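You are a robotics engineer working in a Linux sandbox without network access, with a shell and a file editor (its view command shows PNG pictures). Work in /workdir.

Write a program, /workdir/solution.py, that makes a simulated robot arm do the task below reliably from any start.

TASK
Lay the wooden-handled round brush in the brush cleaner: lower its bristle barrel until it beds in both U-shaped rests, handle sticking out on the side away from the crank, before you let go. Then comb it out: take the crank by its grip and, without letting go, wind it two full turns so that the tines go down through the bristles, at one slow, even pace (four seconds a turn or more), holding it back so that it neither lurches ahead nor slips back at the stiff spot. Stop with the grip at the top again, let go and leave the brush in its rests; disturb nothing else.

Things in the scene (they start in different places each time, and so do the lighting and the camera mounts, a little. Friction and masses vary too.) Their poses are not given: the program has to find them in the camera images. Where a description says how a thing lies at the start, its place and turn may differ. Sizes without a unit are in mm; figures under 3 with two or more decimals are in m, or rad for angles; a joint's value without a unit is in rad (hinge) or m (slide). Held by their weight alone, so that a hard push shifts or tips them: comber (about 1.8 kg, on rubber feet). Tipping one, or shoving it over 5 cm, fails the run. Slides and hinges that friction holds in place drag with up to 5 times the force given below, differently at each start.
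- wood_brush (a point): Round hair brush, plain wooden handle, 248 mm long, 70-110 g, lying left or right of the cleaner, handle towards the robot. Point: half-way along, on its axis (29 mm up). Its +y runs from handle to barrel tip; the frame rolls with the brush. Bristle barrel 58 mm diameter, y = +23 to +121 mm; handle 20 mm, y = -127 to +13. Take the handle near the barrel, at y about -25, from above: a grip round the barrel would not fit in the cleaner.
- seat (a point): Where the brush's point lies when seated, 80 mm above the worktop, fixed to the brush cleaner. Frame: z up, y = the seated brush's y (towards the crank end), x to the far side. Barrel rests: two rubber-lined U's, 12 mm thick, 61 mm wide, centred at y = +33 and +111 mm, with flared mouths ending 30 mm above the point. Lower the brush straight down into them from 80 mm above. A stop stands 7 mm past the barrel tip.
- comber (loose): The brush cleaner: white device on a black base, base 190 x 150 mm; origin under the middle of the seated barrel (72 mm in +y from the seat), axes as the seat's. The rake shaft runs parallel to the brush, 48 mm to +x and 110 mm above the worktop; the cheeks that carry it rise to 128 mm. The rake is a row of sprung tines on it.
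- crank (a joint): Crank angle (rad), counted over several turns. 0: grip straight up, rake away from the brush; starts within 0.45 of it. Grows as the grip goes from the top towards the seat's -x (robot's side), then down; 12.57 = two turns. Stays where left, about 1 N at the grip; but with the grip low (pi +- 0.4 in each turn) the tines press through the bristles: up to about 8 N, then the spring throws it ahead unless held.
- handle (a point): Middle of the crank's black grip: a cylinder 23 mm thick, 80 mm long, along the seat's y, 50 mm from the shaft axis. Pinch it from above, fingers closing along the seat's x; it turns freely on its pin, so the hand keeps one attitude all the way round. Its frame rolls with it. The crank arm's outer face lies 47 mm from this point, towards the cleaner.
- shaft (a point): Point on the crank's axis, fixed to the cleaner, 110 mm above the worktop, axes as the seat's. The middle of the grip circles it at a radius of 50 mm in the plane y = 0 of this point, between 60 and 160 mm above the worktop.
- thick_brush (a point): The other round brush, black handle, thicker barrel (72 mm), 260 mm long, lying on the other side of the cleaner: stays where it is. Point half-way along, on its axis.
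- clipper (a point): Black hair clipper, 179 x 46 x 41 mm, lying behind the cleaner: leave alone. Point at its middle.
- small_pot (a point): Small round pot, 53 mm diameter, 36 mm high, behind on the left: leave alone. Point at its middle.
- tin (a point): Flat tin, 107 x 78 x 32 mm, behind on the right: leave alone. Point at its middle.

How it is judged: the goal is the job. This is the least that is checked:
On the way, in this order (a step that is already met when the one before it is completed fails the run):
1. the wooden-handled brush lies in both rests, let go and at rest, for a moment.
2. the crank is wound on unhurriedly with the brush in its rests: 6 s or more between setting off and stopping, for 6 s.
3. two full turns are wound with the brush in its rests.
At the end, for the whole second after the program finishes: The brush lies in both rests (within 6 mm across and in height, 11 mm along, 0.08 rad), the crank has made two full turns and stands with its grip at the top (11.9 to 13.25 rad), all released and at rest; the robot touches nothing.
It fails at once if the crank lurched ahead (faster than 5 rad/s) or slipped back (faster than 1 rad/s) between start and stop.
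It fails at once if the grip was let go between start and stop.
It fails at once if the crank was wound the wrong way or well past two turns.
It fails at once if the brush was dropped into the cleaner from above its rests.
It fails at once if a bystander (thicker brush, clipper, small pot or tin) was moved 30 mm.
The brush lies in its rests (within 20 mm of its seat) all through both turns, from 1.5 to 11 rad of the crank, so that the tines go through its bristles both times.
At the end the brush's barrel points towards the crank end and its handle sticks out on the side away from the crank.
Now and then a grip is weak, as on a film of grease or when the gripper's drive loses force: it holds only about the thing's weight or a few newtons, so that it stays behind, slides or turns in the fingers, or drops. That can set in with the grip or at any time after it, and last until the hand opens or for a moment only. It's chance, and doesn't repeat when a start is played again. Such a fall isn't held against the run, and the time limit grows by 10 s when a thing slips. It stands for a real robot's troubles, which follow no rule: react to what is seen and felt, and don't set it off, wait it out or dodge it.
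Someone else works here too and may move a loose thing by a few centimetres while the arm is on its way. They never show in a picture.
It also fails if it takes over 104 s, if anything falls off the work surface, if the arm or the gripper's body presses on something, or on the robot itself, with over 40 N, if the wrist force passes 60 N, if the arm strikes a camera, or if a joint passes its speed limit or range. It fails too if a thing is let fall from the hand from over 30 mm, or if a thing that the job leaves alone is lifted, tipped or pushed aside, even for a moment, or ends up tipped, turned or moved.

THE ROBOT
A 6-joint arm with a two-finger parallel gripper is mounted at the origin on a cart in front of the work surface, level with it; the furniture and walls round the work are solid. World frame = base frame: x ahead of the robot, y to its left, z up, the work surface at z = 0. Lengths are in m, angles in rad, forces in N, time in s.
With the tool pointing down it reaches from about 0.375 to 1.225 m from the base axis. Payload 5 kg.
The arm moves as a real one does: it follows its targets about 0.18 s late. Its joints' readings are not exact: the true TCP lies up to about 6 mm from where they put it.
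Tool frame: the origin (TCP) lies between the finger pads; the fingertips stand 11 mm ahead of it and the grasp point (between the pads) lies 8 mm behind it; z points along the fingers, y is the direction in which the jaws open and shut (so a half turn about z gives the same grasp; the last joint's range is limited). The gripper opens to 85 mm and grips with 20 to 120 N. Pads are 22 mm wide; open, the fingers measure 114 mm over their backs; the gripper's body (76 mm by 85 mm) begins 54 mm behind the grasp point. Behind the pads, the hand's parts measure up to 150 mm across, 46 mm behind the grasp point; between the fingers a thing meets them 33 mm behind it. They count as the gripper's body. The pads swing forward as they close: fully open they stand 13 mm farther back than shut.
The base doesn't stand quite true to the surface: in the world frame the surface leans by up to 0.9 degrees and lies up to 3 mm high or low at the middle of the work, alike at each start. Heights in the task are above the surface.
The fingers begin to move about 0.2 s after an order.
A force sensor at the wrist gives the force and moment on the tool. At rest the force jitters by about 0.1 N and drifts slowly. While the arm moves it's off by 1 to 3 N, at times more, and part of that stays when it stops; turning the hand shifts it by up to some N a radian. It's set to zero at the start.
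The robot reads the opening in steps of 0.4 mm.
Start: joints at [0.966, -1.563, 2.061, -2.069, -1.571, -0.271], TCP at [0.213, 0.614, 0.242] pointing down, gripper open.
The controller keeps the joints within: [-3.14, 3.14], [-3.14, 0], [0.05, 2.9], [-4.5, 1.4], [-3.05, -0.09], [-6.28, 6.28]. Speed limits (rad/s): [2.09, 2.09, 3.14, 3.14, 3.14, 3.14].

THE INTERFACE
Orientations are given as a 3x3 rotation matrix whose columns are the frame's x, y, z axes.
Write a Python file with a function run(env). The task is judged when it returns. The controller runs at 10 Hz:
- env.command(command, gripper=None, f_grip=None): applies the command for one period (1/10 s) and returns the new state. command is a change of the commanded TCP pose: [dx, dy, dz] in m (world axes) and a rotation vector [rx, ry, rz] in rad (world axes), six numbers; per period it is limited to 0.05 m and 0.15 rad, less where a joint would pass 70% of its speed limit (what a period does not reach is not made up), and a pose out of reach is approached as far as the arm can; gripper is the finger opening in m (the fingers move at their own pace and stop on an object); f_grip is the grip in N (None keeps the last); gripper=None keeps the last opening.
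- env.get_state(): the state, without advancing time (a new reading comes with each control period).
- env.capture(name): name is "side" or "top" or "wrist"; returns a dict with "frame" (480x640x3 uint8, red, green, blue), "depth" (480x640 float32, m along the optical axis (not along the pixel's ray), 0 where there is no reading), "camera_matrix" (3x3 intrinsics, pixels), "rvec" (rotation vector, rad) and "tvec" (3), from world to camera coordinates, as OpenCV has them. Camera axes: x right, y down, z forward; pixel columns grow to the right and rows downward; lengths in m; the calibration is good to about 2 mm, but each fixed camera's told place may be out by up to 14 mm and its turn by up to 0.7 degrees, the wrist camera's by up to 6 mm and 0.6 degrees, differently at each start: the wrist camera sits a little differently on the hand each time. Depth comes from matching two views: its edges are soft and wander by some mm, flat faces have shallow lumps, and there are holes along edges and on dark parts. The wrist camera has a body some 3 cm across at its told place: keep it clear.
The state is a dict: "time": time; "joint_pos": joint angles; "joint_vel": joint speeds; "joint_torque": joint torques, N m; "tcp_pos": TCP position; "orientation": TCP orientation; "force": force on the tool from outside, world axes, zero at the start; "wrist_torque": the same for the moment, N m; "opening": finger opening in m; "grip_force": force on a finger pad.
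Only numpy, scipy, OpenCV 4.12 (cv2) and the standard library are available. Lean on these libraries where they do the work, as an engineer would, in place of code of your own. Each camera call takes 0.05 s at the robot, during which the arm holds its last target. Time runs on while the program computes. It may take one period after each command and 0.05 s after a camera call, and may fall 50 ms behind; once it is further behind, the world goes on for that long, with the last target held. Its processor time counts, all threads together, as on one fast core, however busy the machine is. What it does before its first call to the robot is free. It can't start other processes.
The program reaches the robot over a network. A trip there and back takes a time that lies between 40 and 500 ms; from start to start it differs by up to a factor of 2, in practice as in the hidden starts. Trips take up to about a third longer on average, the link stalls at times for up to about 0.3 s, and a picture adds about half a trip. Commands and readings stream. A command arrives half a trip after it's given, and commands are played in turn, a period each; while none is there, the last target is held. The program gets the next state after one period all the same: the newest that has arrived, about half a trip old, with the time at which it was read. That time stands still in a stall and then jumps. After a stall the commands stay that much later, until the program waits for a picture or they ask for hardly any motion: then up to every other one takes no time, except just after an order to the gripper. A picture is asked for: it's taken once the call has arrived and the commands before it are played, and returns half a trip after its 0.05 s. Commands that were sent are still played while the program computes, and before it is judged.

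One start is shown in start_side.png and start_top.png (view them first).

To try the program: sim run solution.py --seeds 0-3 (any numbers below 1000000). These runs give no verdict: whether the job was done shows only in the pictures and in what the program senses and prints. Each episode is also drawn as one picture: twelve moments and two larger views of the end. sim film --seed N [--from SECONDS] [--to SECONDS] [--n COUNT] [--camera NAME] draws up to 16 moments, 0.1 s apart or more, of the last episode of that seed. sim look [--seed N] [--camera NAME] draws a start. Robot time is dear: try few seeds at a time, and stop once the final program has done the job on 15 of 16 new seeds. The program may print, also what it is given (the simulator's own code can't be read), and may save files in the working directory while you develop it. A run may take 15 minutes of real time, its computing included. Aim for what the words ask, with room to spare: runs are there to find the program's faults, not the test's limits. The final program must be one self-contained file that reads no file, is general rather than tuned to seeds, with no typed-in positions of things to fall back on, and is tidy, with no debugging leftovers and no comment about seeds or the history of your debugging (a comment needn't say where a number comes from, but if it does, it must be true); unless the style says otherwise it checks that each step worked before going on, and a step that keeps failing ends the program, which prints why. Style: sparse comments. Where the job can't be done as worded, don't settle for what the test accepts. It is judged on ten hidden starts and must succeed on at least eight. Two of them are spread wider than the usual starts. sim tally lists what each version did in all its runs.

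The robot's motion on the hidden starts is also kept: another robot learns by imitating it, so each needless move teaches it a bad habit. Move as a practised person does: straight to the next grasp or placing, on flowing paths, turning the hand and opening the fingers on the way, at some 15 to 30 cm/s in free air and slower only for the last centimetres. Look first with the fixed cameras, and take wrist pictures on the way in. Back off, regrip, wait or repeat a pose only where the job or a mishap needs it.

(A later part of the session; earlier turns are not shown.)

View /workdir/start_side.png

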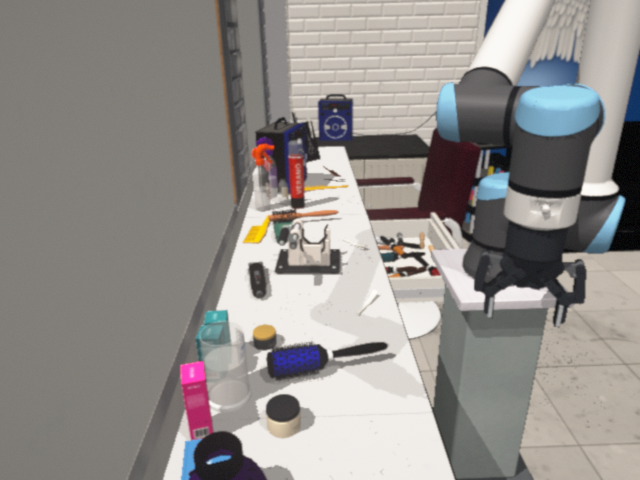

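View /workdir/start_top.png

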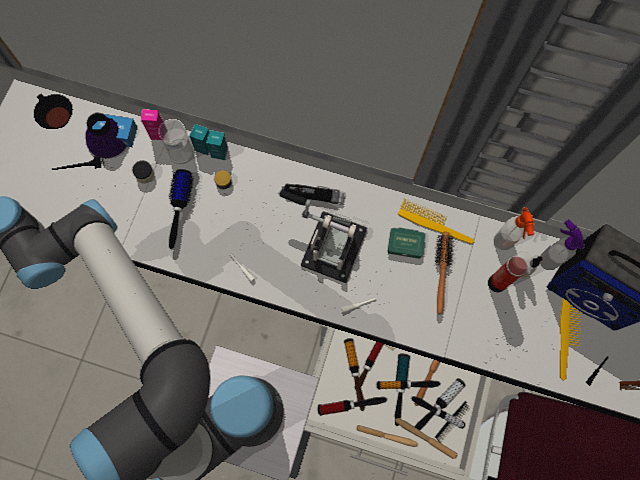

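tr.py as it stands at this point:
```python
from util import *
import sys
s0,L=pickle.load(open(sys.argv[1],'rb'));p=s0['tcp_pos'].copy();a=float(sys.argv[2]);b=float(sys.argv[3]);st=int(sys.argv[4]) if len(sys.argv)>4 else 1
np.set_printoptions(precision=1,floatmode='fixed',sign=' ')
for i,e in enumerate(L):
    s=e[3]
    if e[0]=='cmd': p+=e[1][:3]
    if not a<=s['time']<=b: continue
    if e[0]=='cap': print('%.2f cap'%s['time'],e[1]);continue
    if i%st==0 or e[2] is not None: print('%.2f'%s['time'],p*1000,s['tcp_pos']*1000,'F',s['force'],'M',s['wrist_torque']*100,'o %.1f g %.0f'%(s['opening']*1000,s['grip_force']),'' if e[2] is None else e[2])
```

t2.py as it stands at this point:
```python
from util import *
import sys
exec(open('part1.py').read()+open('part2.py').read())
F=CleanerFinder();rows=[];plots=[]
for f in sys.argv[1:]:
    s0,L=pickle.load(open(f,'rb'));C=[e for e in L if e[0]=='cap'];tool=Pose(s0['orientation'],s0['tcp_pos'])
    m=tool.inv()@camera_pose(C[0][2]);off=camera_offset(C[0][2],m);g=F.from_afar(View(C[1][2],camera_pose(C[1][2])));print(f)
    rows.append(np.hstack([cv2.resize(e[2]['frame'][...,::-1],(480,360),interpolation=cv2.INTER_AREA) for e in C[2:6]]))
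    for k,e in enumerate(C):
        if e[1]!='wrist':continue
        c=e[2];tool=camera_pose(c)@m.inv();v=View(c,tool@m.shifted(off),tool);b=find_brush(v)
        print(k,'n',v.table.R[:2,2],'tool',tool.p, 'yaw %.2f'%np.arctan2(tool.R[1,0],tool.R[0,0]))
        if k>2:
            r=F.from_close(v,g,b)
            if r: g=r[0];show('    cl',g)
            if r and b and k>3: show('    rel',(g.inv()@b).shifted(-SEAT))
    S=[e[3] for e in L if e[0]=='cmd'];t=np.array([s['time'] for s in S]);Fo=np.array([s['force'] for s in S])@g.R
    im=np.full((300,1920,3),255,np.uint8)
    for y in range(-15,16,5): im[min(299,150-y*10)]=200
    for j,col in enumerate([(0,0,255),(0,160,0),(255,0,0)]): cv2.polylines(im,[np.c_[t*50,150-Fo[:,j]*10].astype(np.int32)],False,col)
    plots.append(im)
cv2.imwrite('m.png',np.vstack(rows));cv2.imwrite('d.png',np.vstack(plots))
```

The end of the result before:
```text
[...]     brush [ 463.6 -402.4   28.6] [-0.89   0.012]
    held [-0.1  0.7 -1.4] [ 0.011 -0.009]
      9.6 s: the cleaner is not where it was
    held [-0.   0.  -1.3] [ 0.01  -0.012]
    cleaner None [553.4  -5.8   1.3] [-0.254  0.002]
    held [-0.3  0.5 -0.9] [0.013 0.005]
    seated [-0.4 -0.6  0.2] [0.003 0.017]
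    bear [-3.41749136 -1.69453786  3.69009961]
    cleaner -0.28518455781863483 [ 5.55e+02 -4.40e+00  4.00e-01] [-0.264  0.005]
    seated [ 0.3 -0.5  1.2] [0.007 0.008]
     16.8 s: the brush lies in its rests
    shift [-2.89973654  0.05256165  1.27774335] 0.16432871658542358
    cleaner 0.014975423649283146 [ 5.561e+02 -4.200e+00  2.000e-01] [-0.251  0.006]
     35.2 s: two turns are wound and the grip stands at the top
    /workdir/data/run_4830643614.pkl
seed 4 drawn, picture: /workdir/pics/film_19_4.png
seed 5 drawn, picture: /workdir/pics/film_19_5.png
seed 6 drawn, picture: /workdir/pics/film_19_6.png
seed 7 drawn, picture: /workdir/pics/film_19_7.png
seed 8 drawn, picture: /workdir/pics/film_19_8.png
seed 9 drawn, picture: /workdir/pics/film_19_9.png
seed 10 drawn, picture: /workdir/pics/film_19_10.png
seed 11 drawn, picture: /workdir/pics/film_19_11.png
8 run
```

```bash
cd /workdir; python3 tr.py data/run_4792862083.pkl 14 35 2;  python3 t2.py data/run_4792862083.pkl data/run_4791298684.pkl data/run_4793564103.pkl data/run_4830643614.pkl >/dev/null; sim film --seed 6 --from 16 --to 33 --n 16 --camera wrist
```

View /workdir/d.png

```text
14.05 [ 572.9 -108.2  223.7] [ 570.7 -187.6  197.2] F [-1.1 -0.7  1.0] M [-11.3   7.7  -1.7] o 59.9 g 0 
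14.26 [573.9 -81.7 224.4] [ 572.4 -141.2  218.1] F [-1.3 -0.3  1.3] M [ 3.2  5.9 -3.4] o 59.9 g 0 
14.45 [574.3 -72.1 224.4] [ 573.4 -105.0  223.2] F [-2.3  2.3 -0.3] M [ 6.8  5.9 -3.4] o 59.9 g 0 
14.89 cap wrist
15.05 [574.4 -69.4 224.2] [574.3 -72.2 224.4] F [-1.5 -0.0  0.1] M [ 0.1  5.7 -1.8] o 59.9 g 0 0.05
15.28 [575.3 -48.5 222.2] [574.4 -71.4 224.3] F [-1.5  0.1 -0.0] M [-0.9  6.7 -1.8] o 59.9 g 0 
15.47 [577.0  -7.2 215.4] [574.8 -63.2 223.6] F [-2.1 -0.5 -0.3] M [-8.9  6.7 -1.9] o 50.2 g 0 
15.67 [ 578.7   32.4  199.9] [576.0 -37.6 220.5] F [-1.3 -0.0  0.0] M [-11.6   8.3  -3.5] o 50.2 g 0 
15.87 [ 579.6   43.2  174.8] [ 578.0    1.9  211.7] F [-1.2 -0.9 -0.5] M [ 1.5  5.5 -2.1] o 50.2 g 0 
16.07 [ 579.8   43.1  160.0] [ 579.2   32.3  195.0] F [-2.4  1.9  0.8] M [14.4  5.1 -3.3] o 50.2 g 0 
16.27 [ 580.0   43.1  153.3] [ 579.6   41.7  173.5] F [-0.9 -0.1 -0.8] M [ 3.7  6.6 -0.3] o 50.2 g 0 
16.48 [ 580.0   43.1  151.3] [ 579.8   43.0  159.9] F [-1.1  0.3  0.1] M [-0.4  6.6 -1.7] o 50.2 g 0 0.0
16.68 [ 580.0   43.1  151.3] [ 579.9   43.1  153.3] F [-1.2  0.4  0.1] M [ 0.2  6.8 -0.5] o 50.2 g 0 
16.88 [ 580.0   43.1  151.3] [ 580.0   43.1  151.5] F [-1.5  0.3  0.2] M [-1.9  7.2 -1.6] o 35.4 g 0 
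17.05 [ 580.0   43.1  151.3] [ 580.2   43.1  151.5] F [-0.2  2.0  2.1] M [ 46.7 -30.8   2.4] o 21.4 g 49 
17.27 [ 577.9   42.7  152.0] [ 580.2   43.1  151.5] F [-0.2  2.1  2.3] M [ 45.5 -26.4   1.6] o 21.4 g 49 
17.48 [ 572.9   41.8  153.4] [ 580.0   43.0  151.7] F [ 2.5  1.6 -0.0] M [ 33.5 -95.6   8.8] o 21.4 g 49 
17.64 [ 564.9   40.2  154.5] [ 578.2   42.7  152.3] F [ 2.0  1.3 -0.1] M [ 24.4 -95.1   9.5] o 21.4 g 49 
17.86 [ 556.0   38.5  153.8] [ 573.0   41.7  153.6] F [ 2.8  0.5 -0.8] M [  8.3 -90.5   8.1] o 21.4 g 49 
18.06 [ 547.4   36.8  151.3] [ 565.4   40.2  154.4] F [ 2.5  0.0 -0.6] M [-11.3 -92.4   8.4] o 21.4 g 49 
18.26 [ 539.4   35.2  147.4] [ 556.7   38.5  153.8] F [ 2.4 -0.5 -0.7] M [ -9.1 -94.0   8.9] o 21.4 g 49 
18.48 [ 532.2   33.7  142.1] [ 547.6   36.6  151.3] F [ 1.8  0.8  1.7] M [  4.7 -80.9   5.7] o 21.4 g 49 
18.68 [ 526.1   32.5  135.6] [ 539.6   35.1  147.4] F [ 0.6  0.6  3.7] M [ 20.5 -42.3   3.7] o 21.4 g 49 
18.87 [ 521.1   31.4  128.1] [ 532.8   33.7  142.3] F [-1.7  1.4  4.2] M [ 23.4   2.0   1.3] o 21.4 g 49 
19.07 [ 517.5   30.7  119.8] [ 526.5   32.4  135.7] F [-2.4  1.4  5.0] M [12.9 29.3 -0.9] o 21.4 g 49 
19.27 [ 515.4   30.2  111.0] [ 521.5   31.4  128.2] F [-2.7  0.4  3.5] M [ 1.3 30.9 -1.1] o 21.4 g 49 
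19.47 [ 514.9   30.1  102.0] [ 518.0   30.7  119.9] F [-2.0  0.2  3.5] M [-2.4 15.2  0.5] o 21.4 g 49 
19.67 [ 516.0   30.2   93.0] [ 515.9   30.2  111.2] F [-1.2  0.8  3.9] M [ 3.5 -0.2  3.7] o 21.4 g 49 
19.88 [ 518.7   30.7   84.3] [ 515.4   30.1  101.8] F [-0.3  1.1  2.7] M [18.7 -5.5  4.6] o 21.4 g 49 
20.07 [ 523.0   31.5   76.3] [ 516.5   30.3   93.2] F [-1.2  3.0  3.3] M [50.6 -1.4  5.2] o 21.4 g 49 
20.15 [ 528.5   32.6   69.2] [ 517.4   30.5   89.6] F [-1.2  3.0  4.0] M [ 56.1   0.2   6.6] o 21.4 g 49 
20.48 [ 535.2   33.9   63.2] [ 523.5   31.6   76.4] F [-1.5  3.2  3.8] M [ 62.5  11.8   4.5] o 21.4 g 49 
20.68 [ 542.9   35.4   58.5] [ 528.4   32.6   69.9] F [-2.9  3.0  3.5] M [ 65.7  29.7   2.3] o 21.4 g 49 
20.86 [ 551.3   37.0   55.3] [ 534.3   33.8   64.4] F [-3.4  2.7  4.3] M [64.8 43.3 -1.5] o 21.4 g 49 
21.07 [ 560.0   38.8   53.7] [ 542.0   35.3   59.4] F [-3.3  2.6  4.0] M [62.3 55.1 -4.0] o 21.4 g 49 
21.27 [ 568.9   40.6   53.7] [ 550.4   37.0   55.8] F [-9.0  2.2  8.2] M [ 28.1 209.2 -12.1] o 21.4 g 50 
21.48 [ 577.7   42.4   55.4] [ 558.9   38.7   53.9] F [-10.4   1.0   8.5] M [ -0.4 250.3 -14.7] o 21.4 g 50 
21.68 [ 586.0   44.1   58.7] [ 567.8   40.5   53.8] F [-8.1  0.3  5.5] M [ -1.4 182.8  -6.9] o 21.4 g 49 
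21.87 [ 593.7   45.6   63.5] [ 576.3   42.2   55.3] F [-4.9  0.8  3.5] M [13.7 91.9 -4.0] o 21.4 g 49 
22.07 [ 600.3   47.0   69.4] [ 584.6   43.9   58.3] F [-5.9 -0.2  0.5] M [-15.6 113.9  -6.9] o 21.4 g 49 
22.24 [ 605.9   48.1   76.5] [ 591.2   45.2   62.0] F [-5.3 -0.8 -0.8] M [-30.1 101.4  -6.9] o 21.4 g 49 
22.46 [ 610.2   49.0   84.4] [ 598.7   46.7   68.2] F [-4.4 -0.6 -2.9] M [-41.6  78.8  -2.4] o 21.4 g 49 
22.68 [ 613.0   49.6   93.0] [ 604.9   48.0   75.6] F [-3.7 -0.7 -3.6] M [-42.7  62.5  -0.4] o 21.4 g 49 
22.88 [ 614.2   49.9  101.9] [ 609.2   48.9   83.4] F [-3.3 -0.9 -3.2] M [-49.5  56.3  -0.1] o 21.4 g 49 
23.07 [ 613.9   49.9  110.9] [ 612.2   49.5   91.9] F [-3.2 -2.3 -3.3] M [-57.2  53.9  -0.1] o 21.4 g 49 
23.27 [ 612.0   49.5  119.8] [ 613.6   49.8  100.8] F [-2.7 -2.0 -4.4] M [-64.5  46.6  -0.8] o 21.4 g 49 
23.47 [ 608.6   48.9  128.1] [ 613.4   49.7  109.4] F [-2.1 -2.6 -3.9] M [-84.0  39.0   1.9] o 21.4 g 49 
23.68 [ 603.7   47.9  135.7] [ 611.7   49.4  118.6] F [-2.2 -4.0 -4.1] M [-99.8  25.4   0.7] o 21.4 g 49 
23.88 [ 597.6   46.7  142.2] [ 608.4   48.7  127.0] F [-1.9 -3.2 -4.7] M [-99.0  11.3   3.7] o 21.4 g 49 
24.07 [ 590.5   45.3  147.6] [ 604.0   47.9  134.3] F [-0.7 -3.2 -4.5] M [-94.2  -3.6   0.9] o 21.4 g 49 
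24.27 [ 582.6   43.7  151.6] [ 597.8   46.7  141.3] F [-0.1 -3.2 -5.4] M [-83.8 -22.2   4.4] o 21.4 g 49 
24.48 [ 574.0   42.0  154.0] [ 590.9   45.3  146.8] F [ 0.1 -2.7 -5.6] M [-75.3 -41.0   5.3] o 21.4 g 49 
24.68 [ 565.2   40.2  154.9] [ 583.1   43.7  150.9] F [ 1.1 -1.7 -5.2] M [-63.8 -59.0   5.9] o 21.4 g 49 
24.88 [ 556.4   38.5  154.1] [ 574.7   42.0  153.5] F [ 2.1 -1.7 -4.7] M [-46.9 -77.6   6.3] o 21.4 g 49 
25.05 [ 547.9   36.7  151.7] [ 567.1   40.5  154.5] F [ 2.4 -0.7 -3.8] M [-31.2 -92.2   9.8] o 21.4 g 49 
25.27 [ 539.9   35.1  147.9] [ 557.4   38.5  154.1] F [ 2.6 -0.3 -2.0] M [  -9.1 -100.8    9.3] o 21.4 g 49 
25.46 [ 532.7   33.7  142.7] [ 549.6   37.0  152.2] F [ 2.6  0.9 -0.3] M [ 17.5 -94.9   8.9] o 21.4 g 50 
25.66 [ 526.5   32.4  136.3] [ 541.6   35.4  148.7] F [ 1.3  1.4  1.0] M [ 39.3 -70.9   6.0] o 21.4 g 50 
25.87 [ 521.5   31.4  128.9] [ 534.0   33.9  143.5] F [-0.2  2.0  3.4] M [ 49.2 -26.4   2.9] o 21.4 g 50 
26.01 [ 517.9   30.7  120.7] [ 529.4   32.9  139.2] F [-1.6  1.9  4.3] M [ 49.6   4.6   1.4] o 21.4 g 50 
26.26 [ 515.7   30.2  112.0] [ 522.7   31.6  130.2] F [-2.0  1.0  4.4] M [32.4 37.3 -2.4] o 21.4 g 50 
26.47 [ 515.1   30.0  103.1] [ 518.7   30.8  121.8] F [-2.9  1.4  3.6] M [21.8 38.0 -2.0] o 21.4 g 50 
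26.68 [ 516.1   30.2   94.1] [ 516.2   30.3  112.8] F [-2.8  1.5  3.3] M [ 17.3  33.5   0.3] o 21.4 g 50 
26.87 [ 518.6   30.7   85.5] [ 515.5   30.1  104.3] F [-2.6  0.7  3.4] M [ 18.9  31.5   0.8] o 21.4 g 50 
27.07 [ 522.6   31.4   77.5] [ 516.2   30.3   95.4] F [-2.8  1.8  3.0] M [42.0 36.1 -1.3] o 21.4 g 50 
27.27 [ 528.0   32.4   70.4] [ 518.6   30.7   86.4] F [-2.8  2.1  3.1] M [ 42.7  43.7   0.4] o 21.4 g 50 
27.48 [ 534.5   33.7   64.3] [ 522.4   31.4   78.3] F [-3.7  2.1  2.3] M [42.5 57.2 -0.1] o 21.4 g 50 
27.68 [ 542.0   35.2   59.6] [ 527.6   32.5   71.1] F [-3.0  1.7  2.0] M [36.2 69.0 -2.6] o 21.4 g 50 
27.88 [ 550.2   36.8   56.2] [ 533.9   33.7   64.9] F [-4.2  1.2  1.8] M [34.3 78.8 -2.4] o 21.4 g 50 
28.07 [ 558.9   38.5   54.5] [ 540.9   35.1   60.2] F [-4.4  1.6  1.6] M [31.2 86.4 -4.6] o 21.4 g 50 
28.27 [ 567.7   40.2   54.3] [ 549.2   36.7   56.5] F [-9.4  0.8  4.2] M [  8.2 211.4 -11.8] o 21.4 g 50 
28.48 [ 576.4   42.0   55.8] [ 557.6   38.3   54.6] F [-10.9  -0.8   6.8] M [-30.1 263.7 -41.3] o 21.4 g 50 
28.67 [ 584.8   43.6   58.9] [ 565.9   39.9   54.1] F [-9.4 -3.3  1.7] M [-91.6 220.6 -59.6] o 21.4 g 50 
28.84 [ 592.4   45.1   63.4] [ 573.3   41.5   54.9] F [-5.8 -1.4 -6.4] M [-46.5 133.8 -97.2] o 21.4 g 50 
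29.07 [ 599.2   46.5   69.0] [ 582.5   43.4   57.8] F [-7.4 -1.3 -7.8] M [ -42.1  170.9 -131.9] o 21.4 g 51 
29.27 [ 605.0   47.6   75.8] [ 590.5   45.0   62.2] F [-7.3 -2.1 -7.6] M [ -22.7  166.1 -129.5] o 21.4 g 51 
29.48 [ 609.4   48.5   83.5] [ 597.5   46.4   67.8] F [-4.7 -2.8 -8.1] M [-31.0 107.1 -72.2] o 21.4 g 52 
29.67 [ 612.4   49.1   92.0] [ 603.2   47.5   74.2] F [-4.2 -1.6 -9.1] M [-24.2  89.5 -60.8] o 21.4 g 53 
29.88 [ 613.8   49.5  100.8] [ 607.9   48.4   82.1] F [-3.9 -2.3 -9.1] M [-37.2  90.4 -64.7] o 21.4 g 54 
30.07 [ 613.7   49.4  109.8] [ 610.9   49.1   90.1] F [-4.3 -2.3 -9.0] M [-34.1  91.2 -60.0] o 21.4 g 53 
30.27 [ 611.9   49.1  118.7] [ 612.6   49.4   99.3] F [-2.4 -2.1 -8.9] M [-27.5  63.5 -46.5] o 21.4 g 51 
30.44 [ 608.6   48.5  127.0] [ 612.8   49.4  106.7] F [ -3.3  -2.7 -10.0] M [-22.0  53.1 -29.3] o 21.4 g 50 
30.68 [ 603.8   47.6  134.6] [ 611.0   49.2  117.0] F [ -1.7  -0.4 -11.1] M [10.1 19.0 -8.9] o 21.4 g 49 
30.84 [ 597.8   46.4  141.3] [ 608.5   48.8  123.9] F [ -0.8  -1.6 -12.9] M [  1.1  16.0   0.7] o 21.4 g 49 
31.07 [ 590.7   45.0  146.7] [ 603.3   47.8  132.9] F [ -0.9  -1.6 -12.6] M [ 21.6 -12.6  29.2] o 21.4 g 50 
31.27 [ 582.7   43.5  150.6] [ 598.1   46.8  139.0] F [ -0.3  -0.2 -11.7] M [ 37.6 -24.3  42.0] o 21.4 g 51 
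31.48 [ 574.2   41.8  153.1] [ 591.1   45.5  144.8] F [  0.3  -0.7 -12.3] M [ 51.8 -60.1  60.3] o 21.4 g 52 
31.67 [ 567.5   40.5  153.4] [ 583.7   44.0  148.9] F [  0.9   0.5 -13.3] M [ 51.3 -65.2  64.3] o 21.4 g 53 
31.88 [ 563.8   39.8  153.1] [ 575.1   42.4  151.7] F [  0.7   0.2 -11.8] M [ 56.9 -57.7  61.0] o 21.4 g 53 
32.08 [ 563.0   39.6  152.8] [ 568.2   41.1  152.4] F [  0.8   1.4 -11.3] M [ 76.7 -52.0  55.9] o 21.4 g 53 
32.16 [ 563.0   39.6  152.8] [ 566.0   40.7  152.4] F [  0.5   1.4 -12.2] M [ 83.1 -39.2  46.8] o 21.4 g 52 0.06
32.26 [ 563.0   39.6  152.8] [ 564.1   40.3  152.2] F [  0.8   0.0 -10.9] M [ 54.1 -54.2  37.5] o 21.4 g 51 
32.48 [ 563.0   39.6  152.8] [ 562.7   39.8  152.3] F [-1.2  0.6  0.5] M [ 0.8  5.7 -1.0] o 26.1 g 0 
32.66 [ 563.0   39.6  163.2] [ 563.1   39.6  152.8] F [-1.3  0.4  0.1] M [-0.2  7.2 -0.3] o 53.3 g 0 
32.87 [ 563.0   39.6  192.7] [ 562.9   39.6  155.8] F [-1.3  1.2 -0.8] M [ 3.4  7.6 -1.6] o 59.9 g 0 
33.07 [ 563.0   39.6  216.4] [ 563.0   39.6  172.8] F [-0.8  0.3  0.2] M [ 0.4  7.7 -1.9] o 59.9 g 0 
33.27 [ 563.0   39.6  225.0] [ 563.4   39.6  199.8] F [-1.7  0.0  0.6] M [ 1.1  7.8 -2.9] o 59.9 g 0 
33.59 cap wrist
33.74 [ 563.4   36.8  225.4] [ 563.1   39.6  224.5] F [-1.7  0.5  0.2] M [ 0.8  6.5 -2.2] o 59.9 g 0 0.06
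33.96 [ 565.9   14.0  225.8] [ 563.1   39.0  225.0] F [-1.3  0.7  0.6] M [ 4.3  6.0 -0.6] o 59.9 g 0 
34.13 [568.7 -11.9 225.8] [ 564.0   30.9  225.5] F [-1.3  1.1 -0.2] M [ 8.7  5.9 -0.6] o 59.9 g 0 
34.35 [569.8 -21.3 225.8] [ 567.0    5.4  225.8] F [-1.3  0.2 -0.0] M [ 0.1  6.8 -0.0] o 59.9 g 0 
34.66 cap wrist
34.83 [569.3 -18.6 225.1] [569.7 -20.9 225.8] F [-1.7  0.5 -0.2] M [-1.2  7.9  0.4] o 59.9 g 0 0.05
picture: /workdir/pics/part_0_6.png
```

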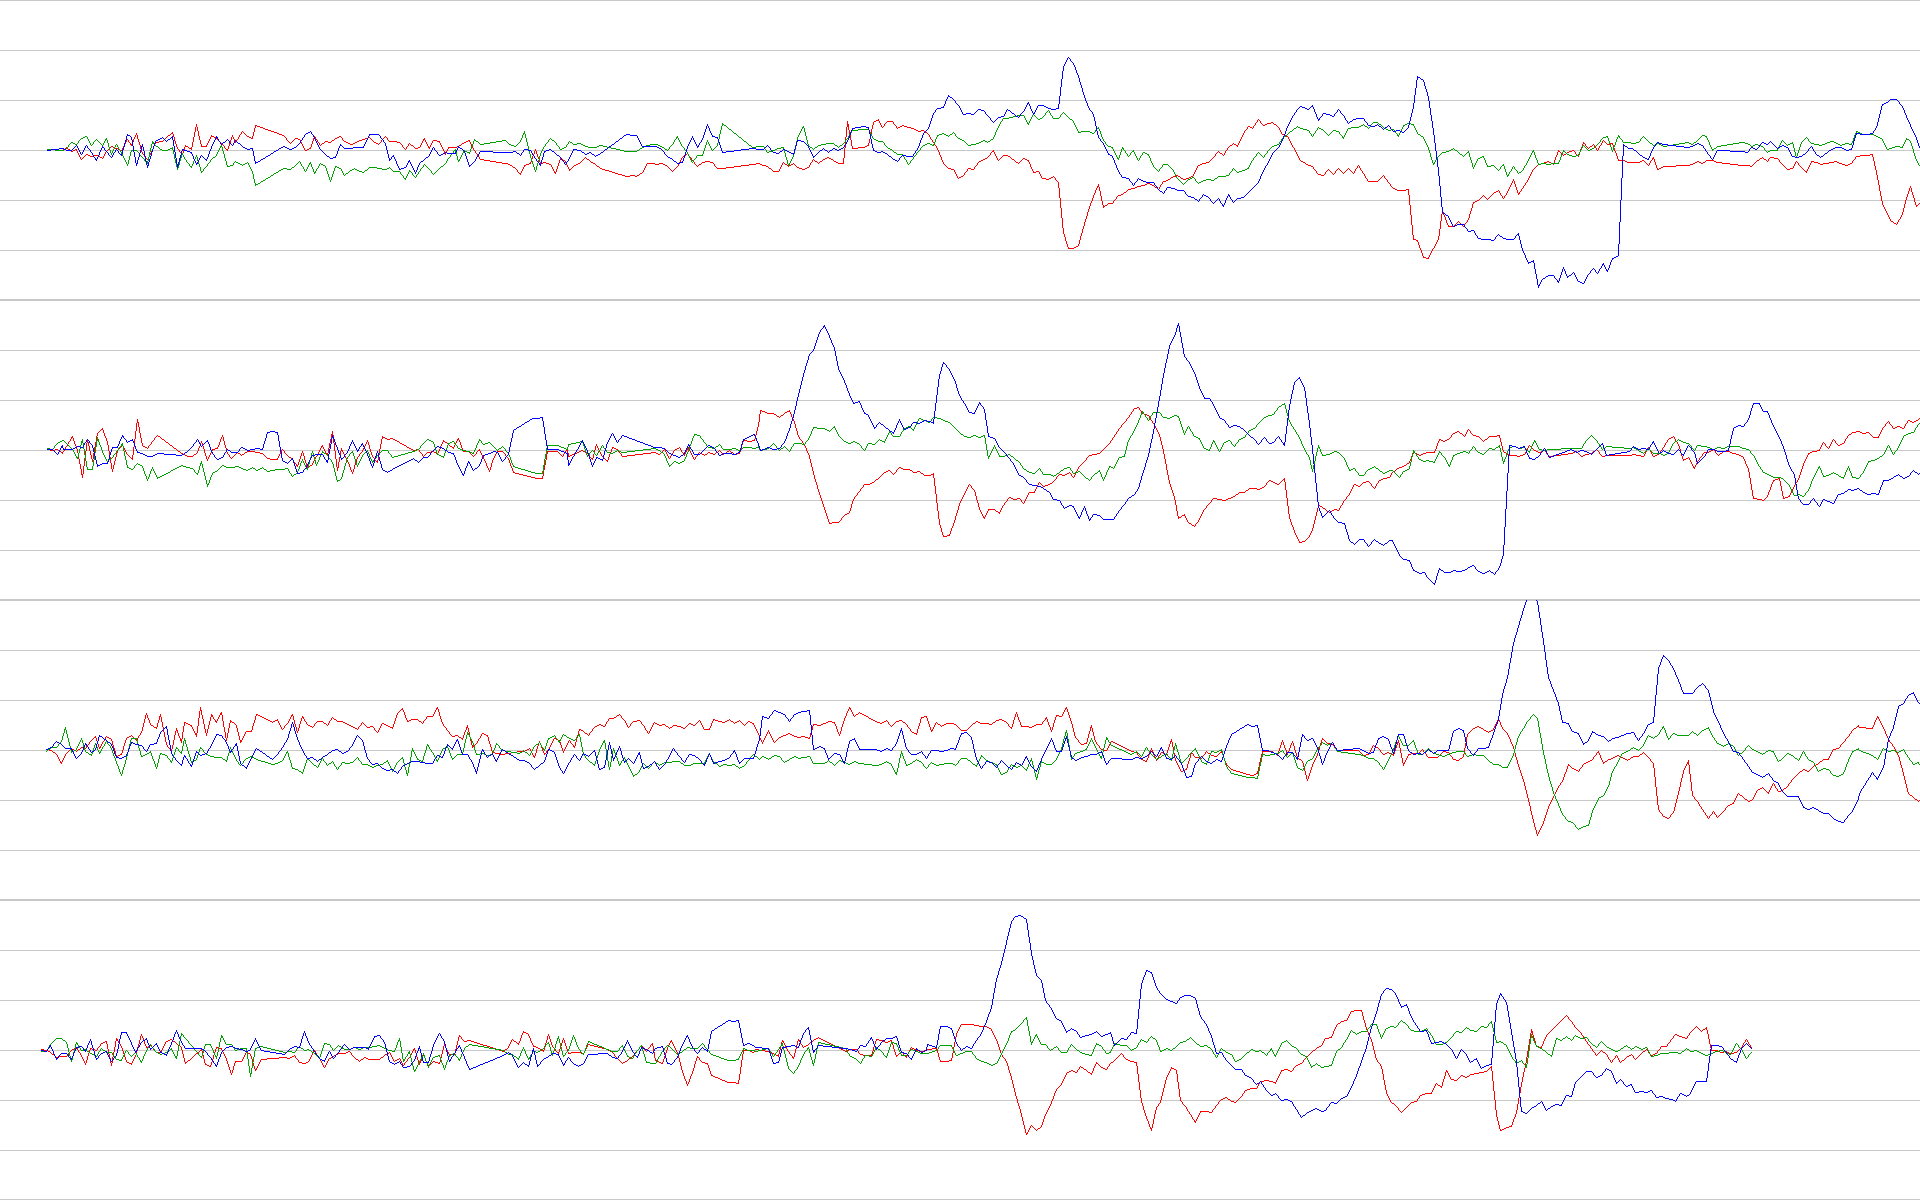

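View /workdir/pics/part_0_6.png

```bash
cd /workdir; sim film --seed 6 --from 27.8 --to 32.3 --n 12 --camera side;
```

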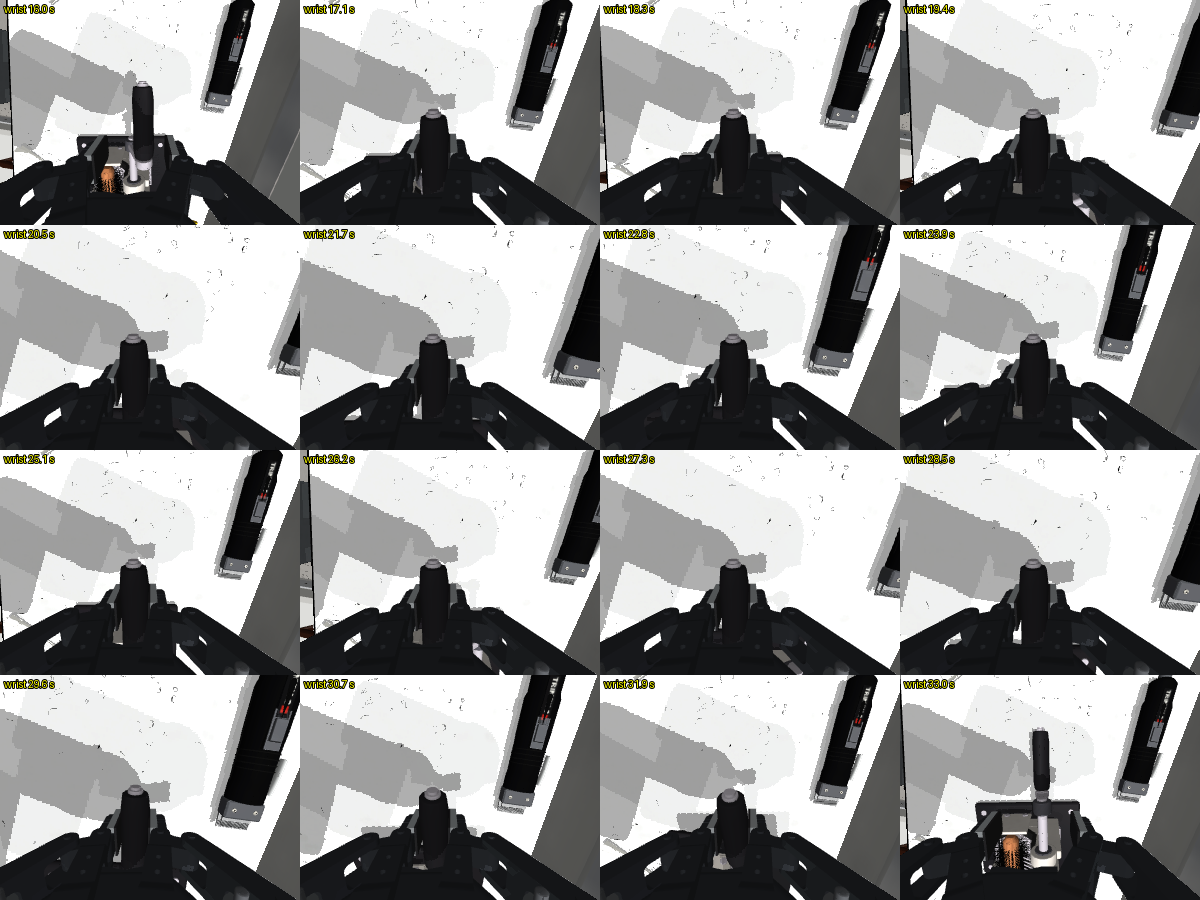

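```text
picture: /workdir/pics/part_1_6.png
```

View /workdir/pics/part_1_6.png

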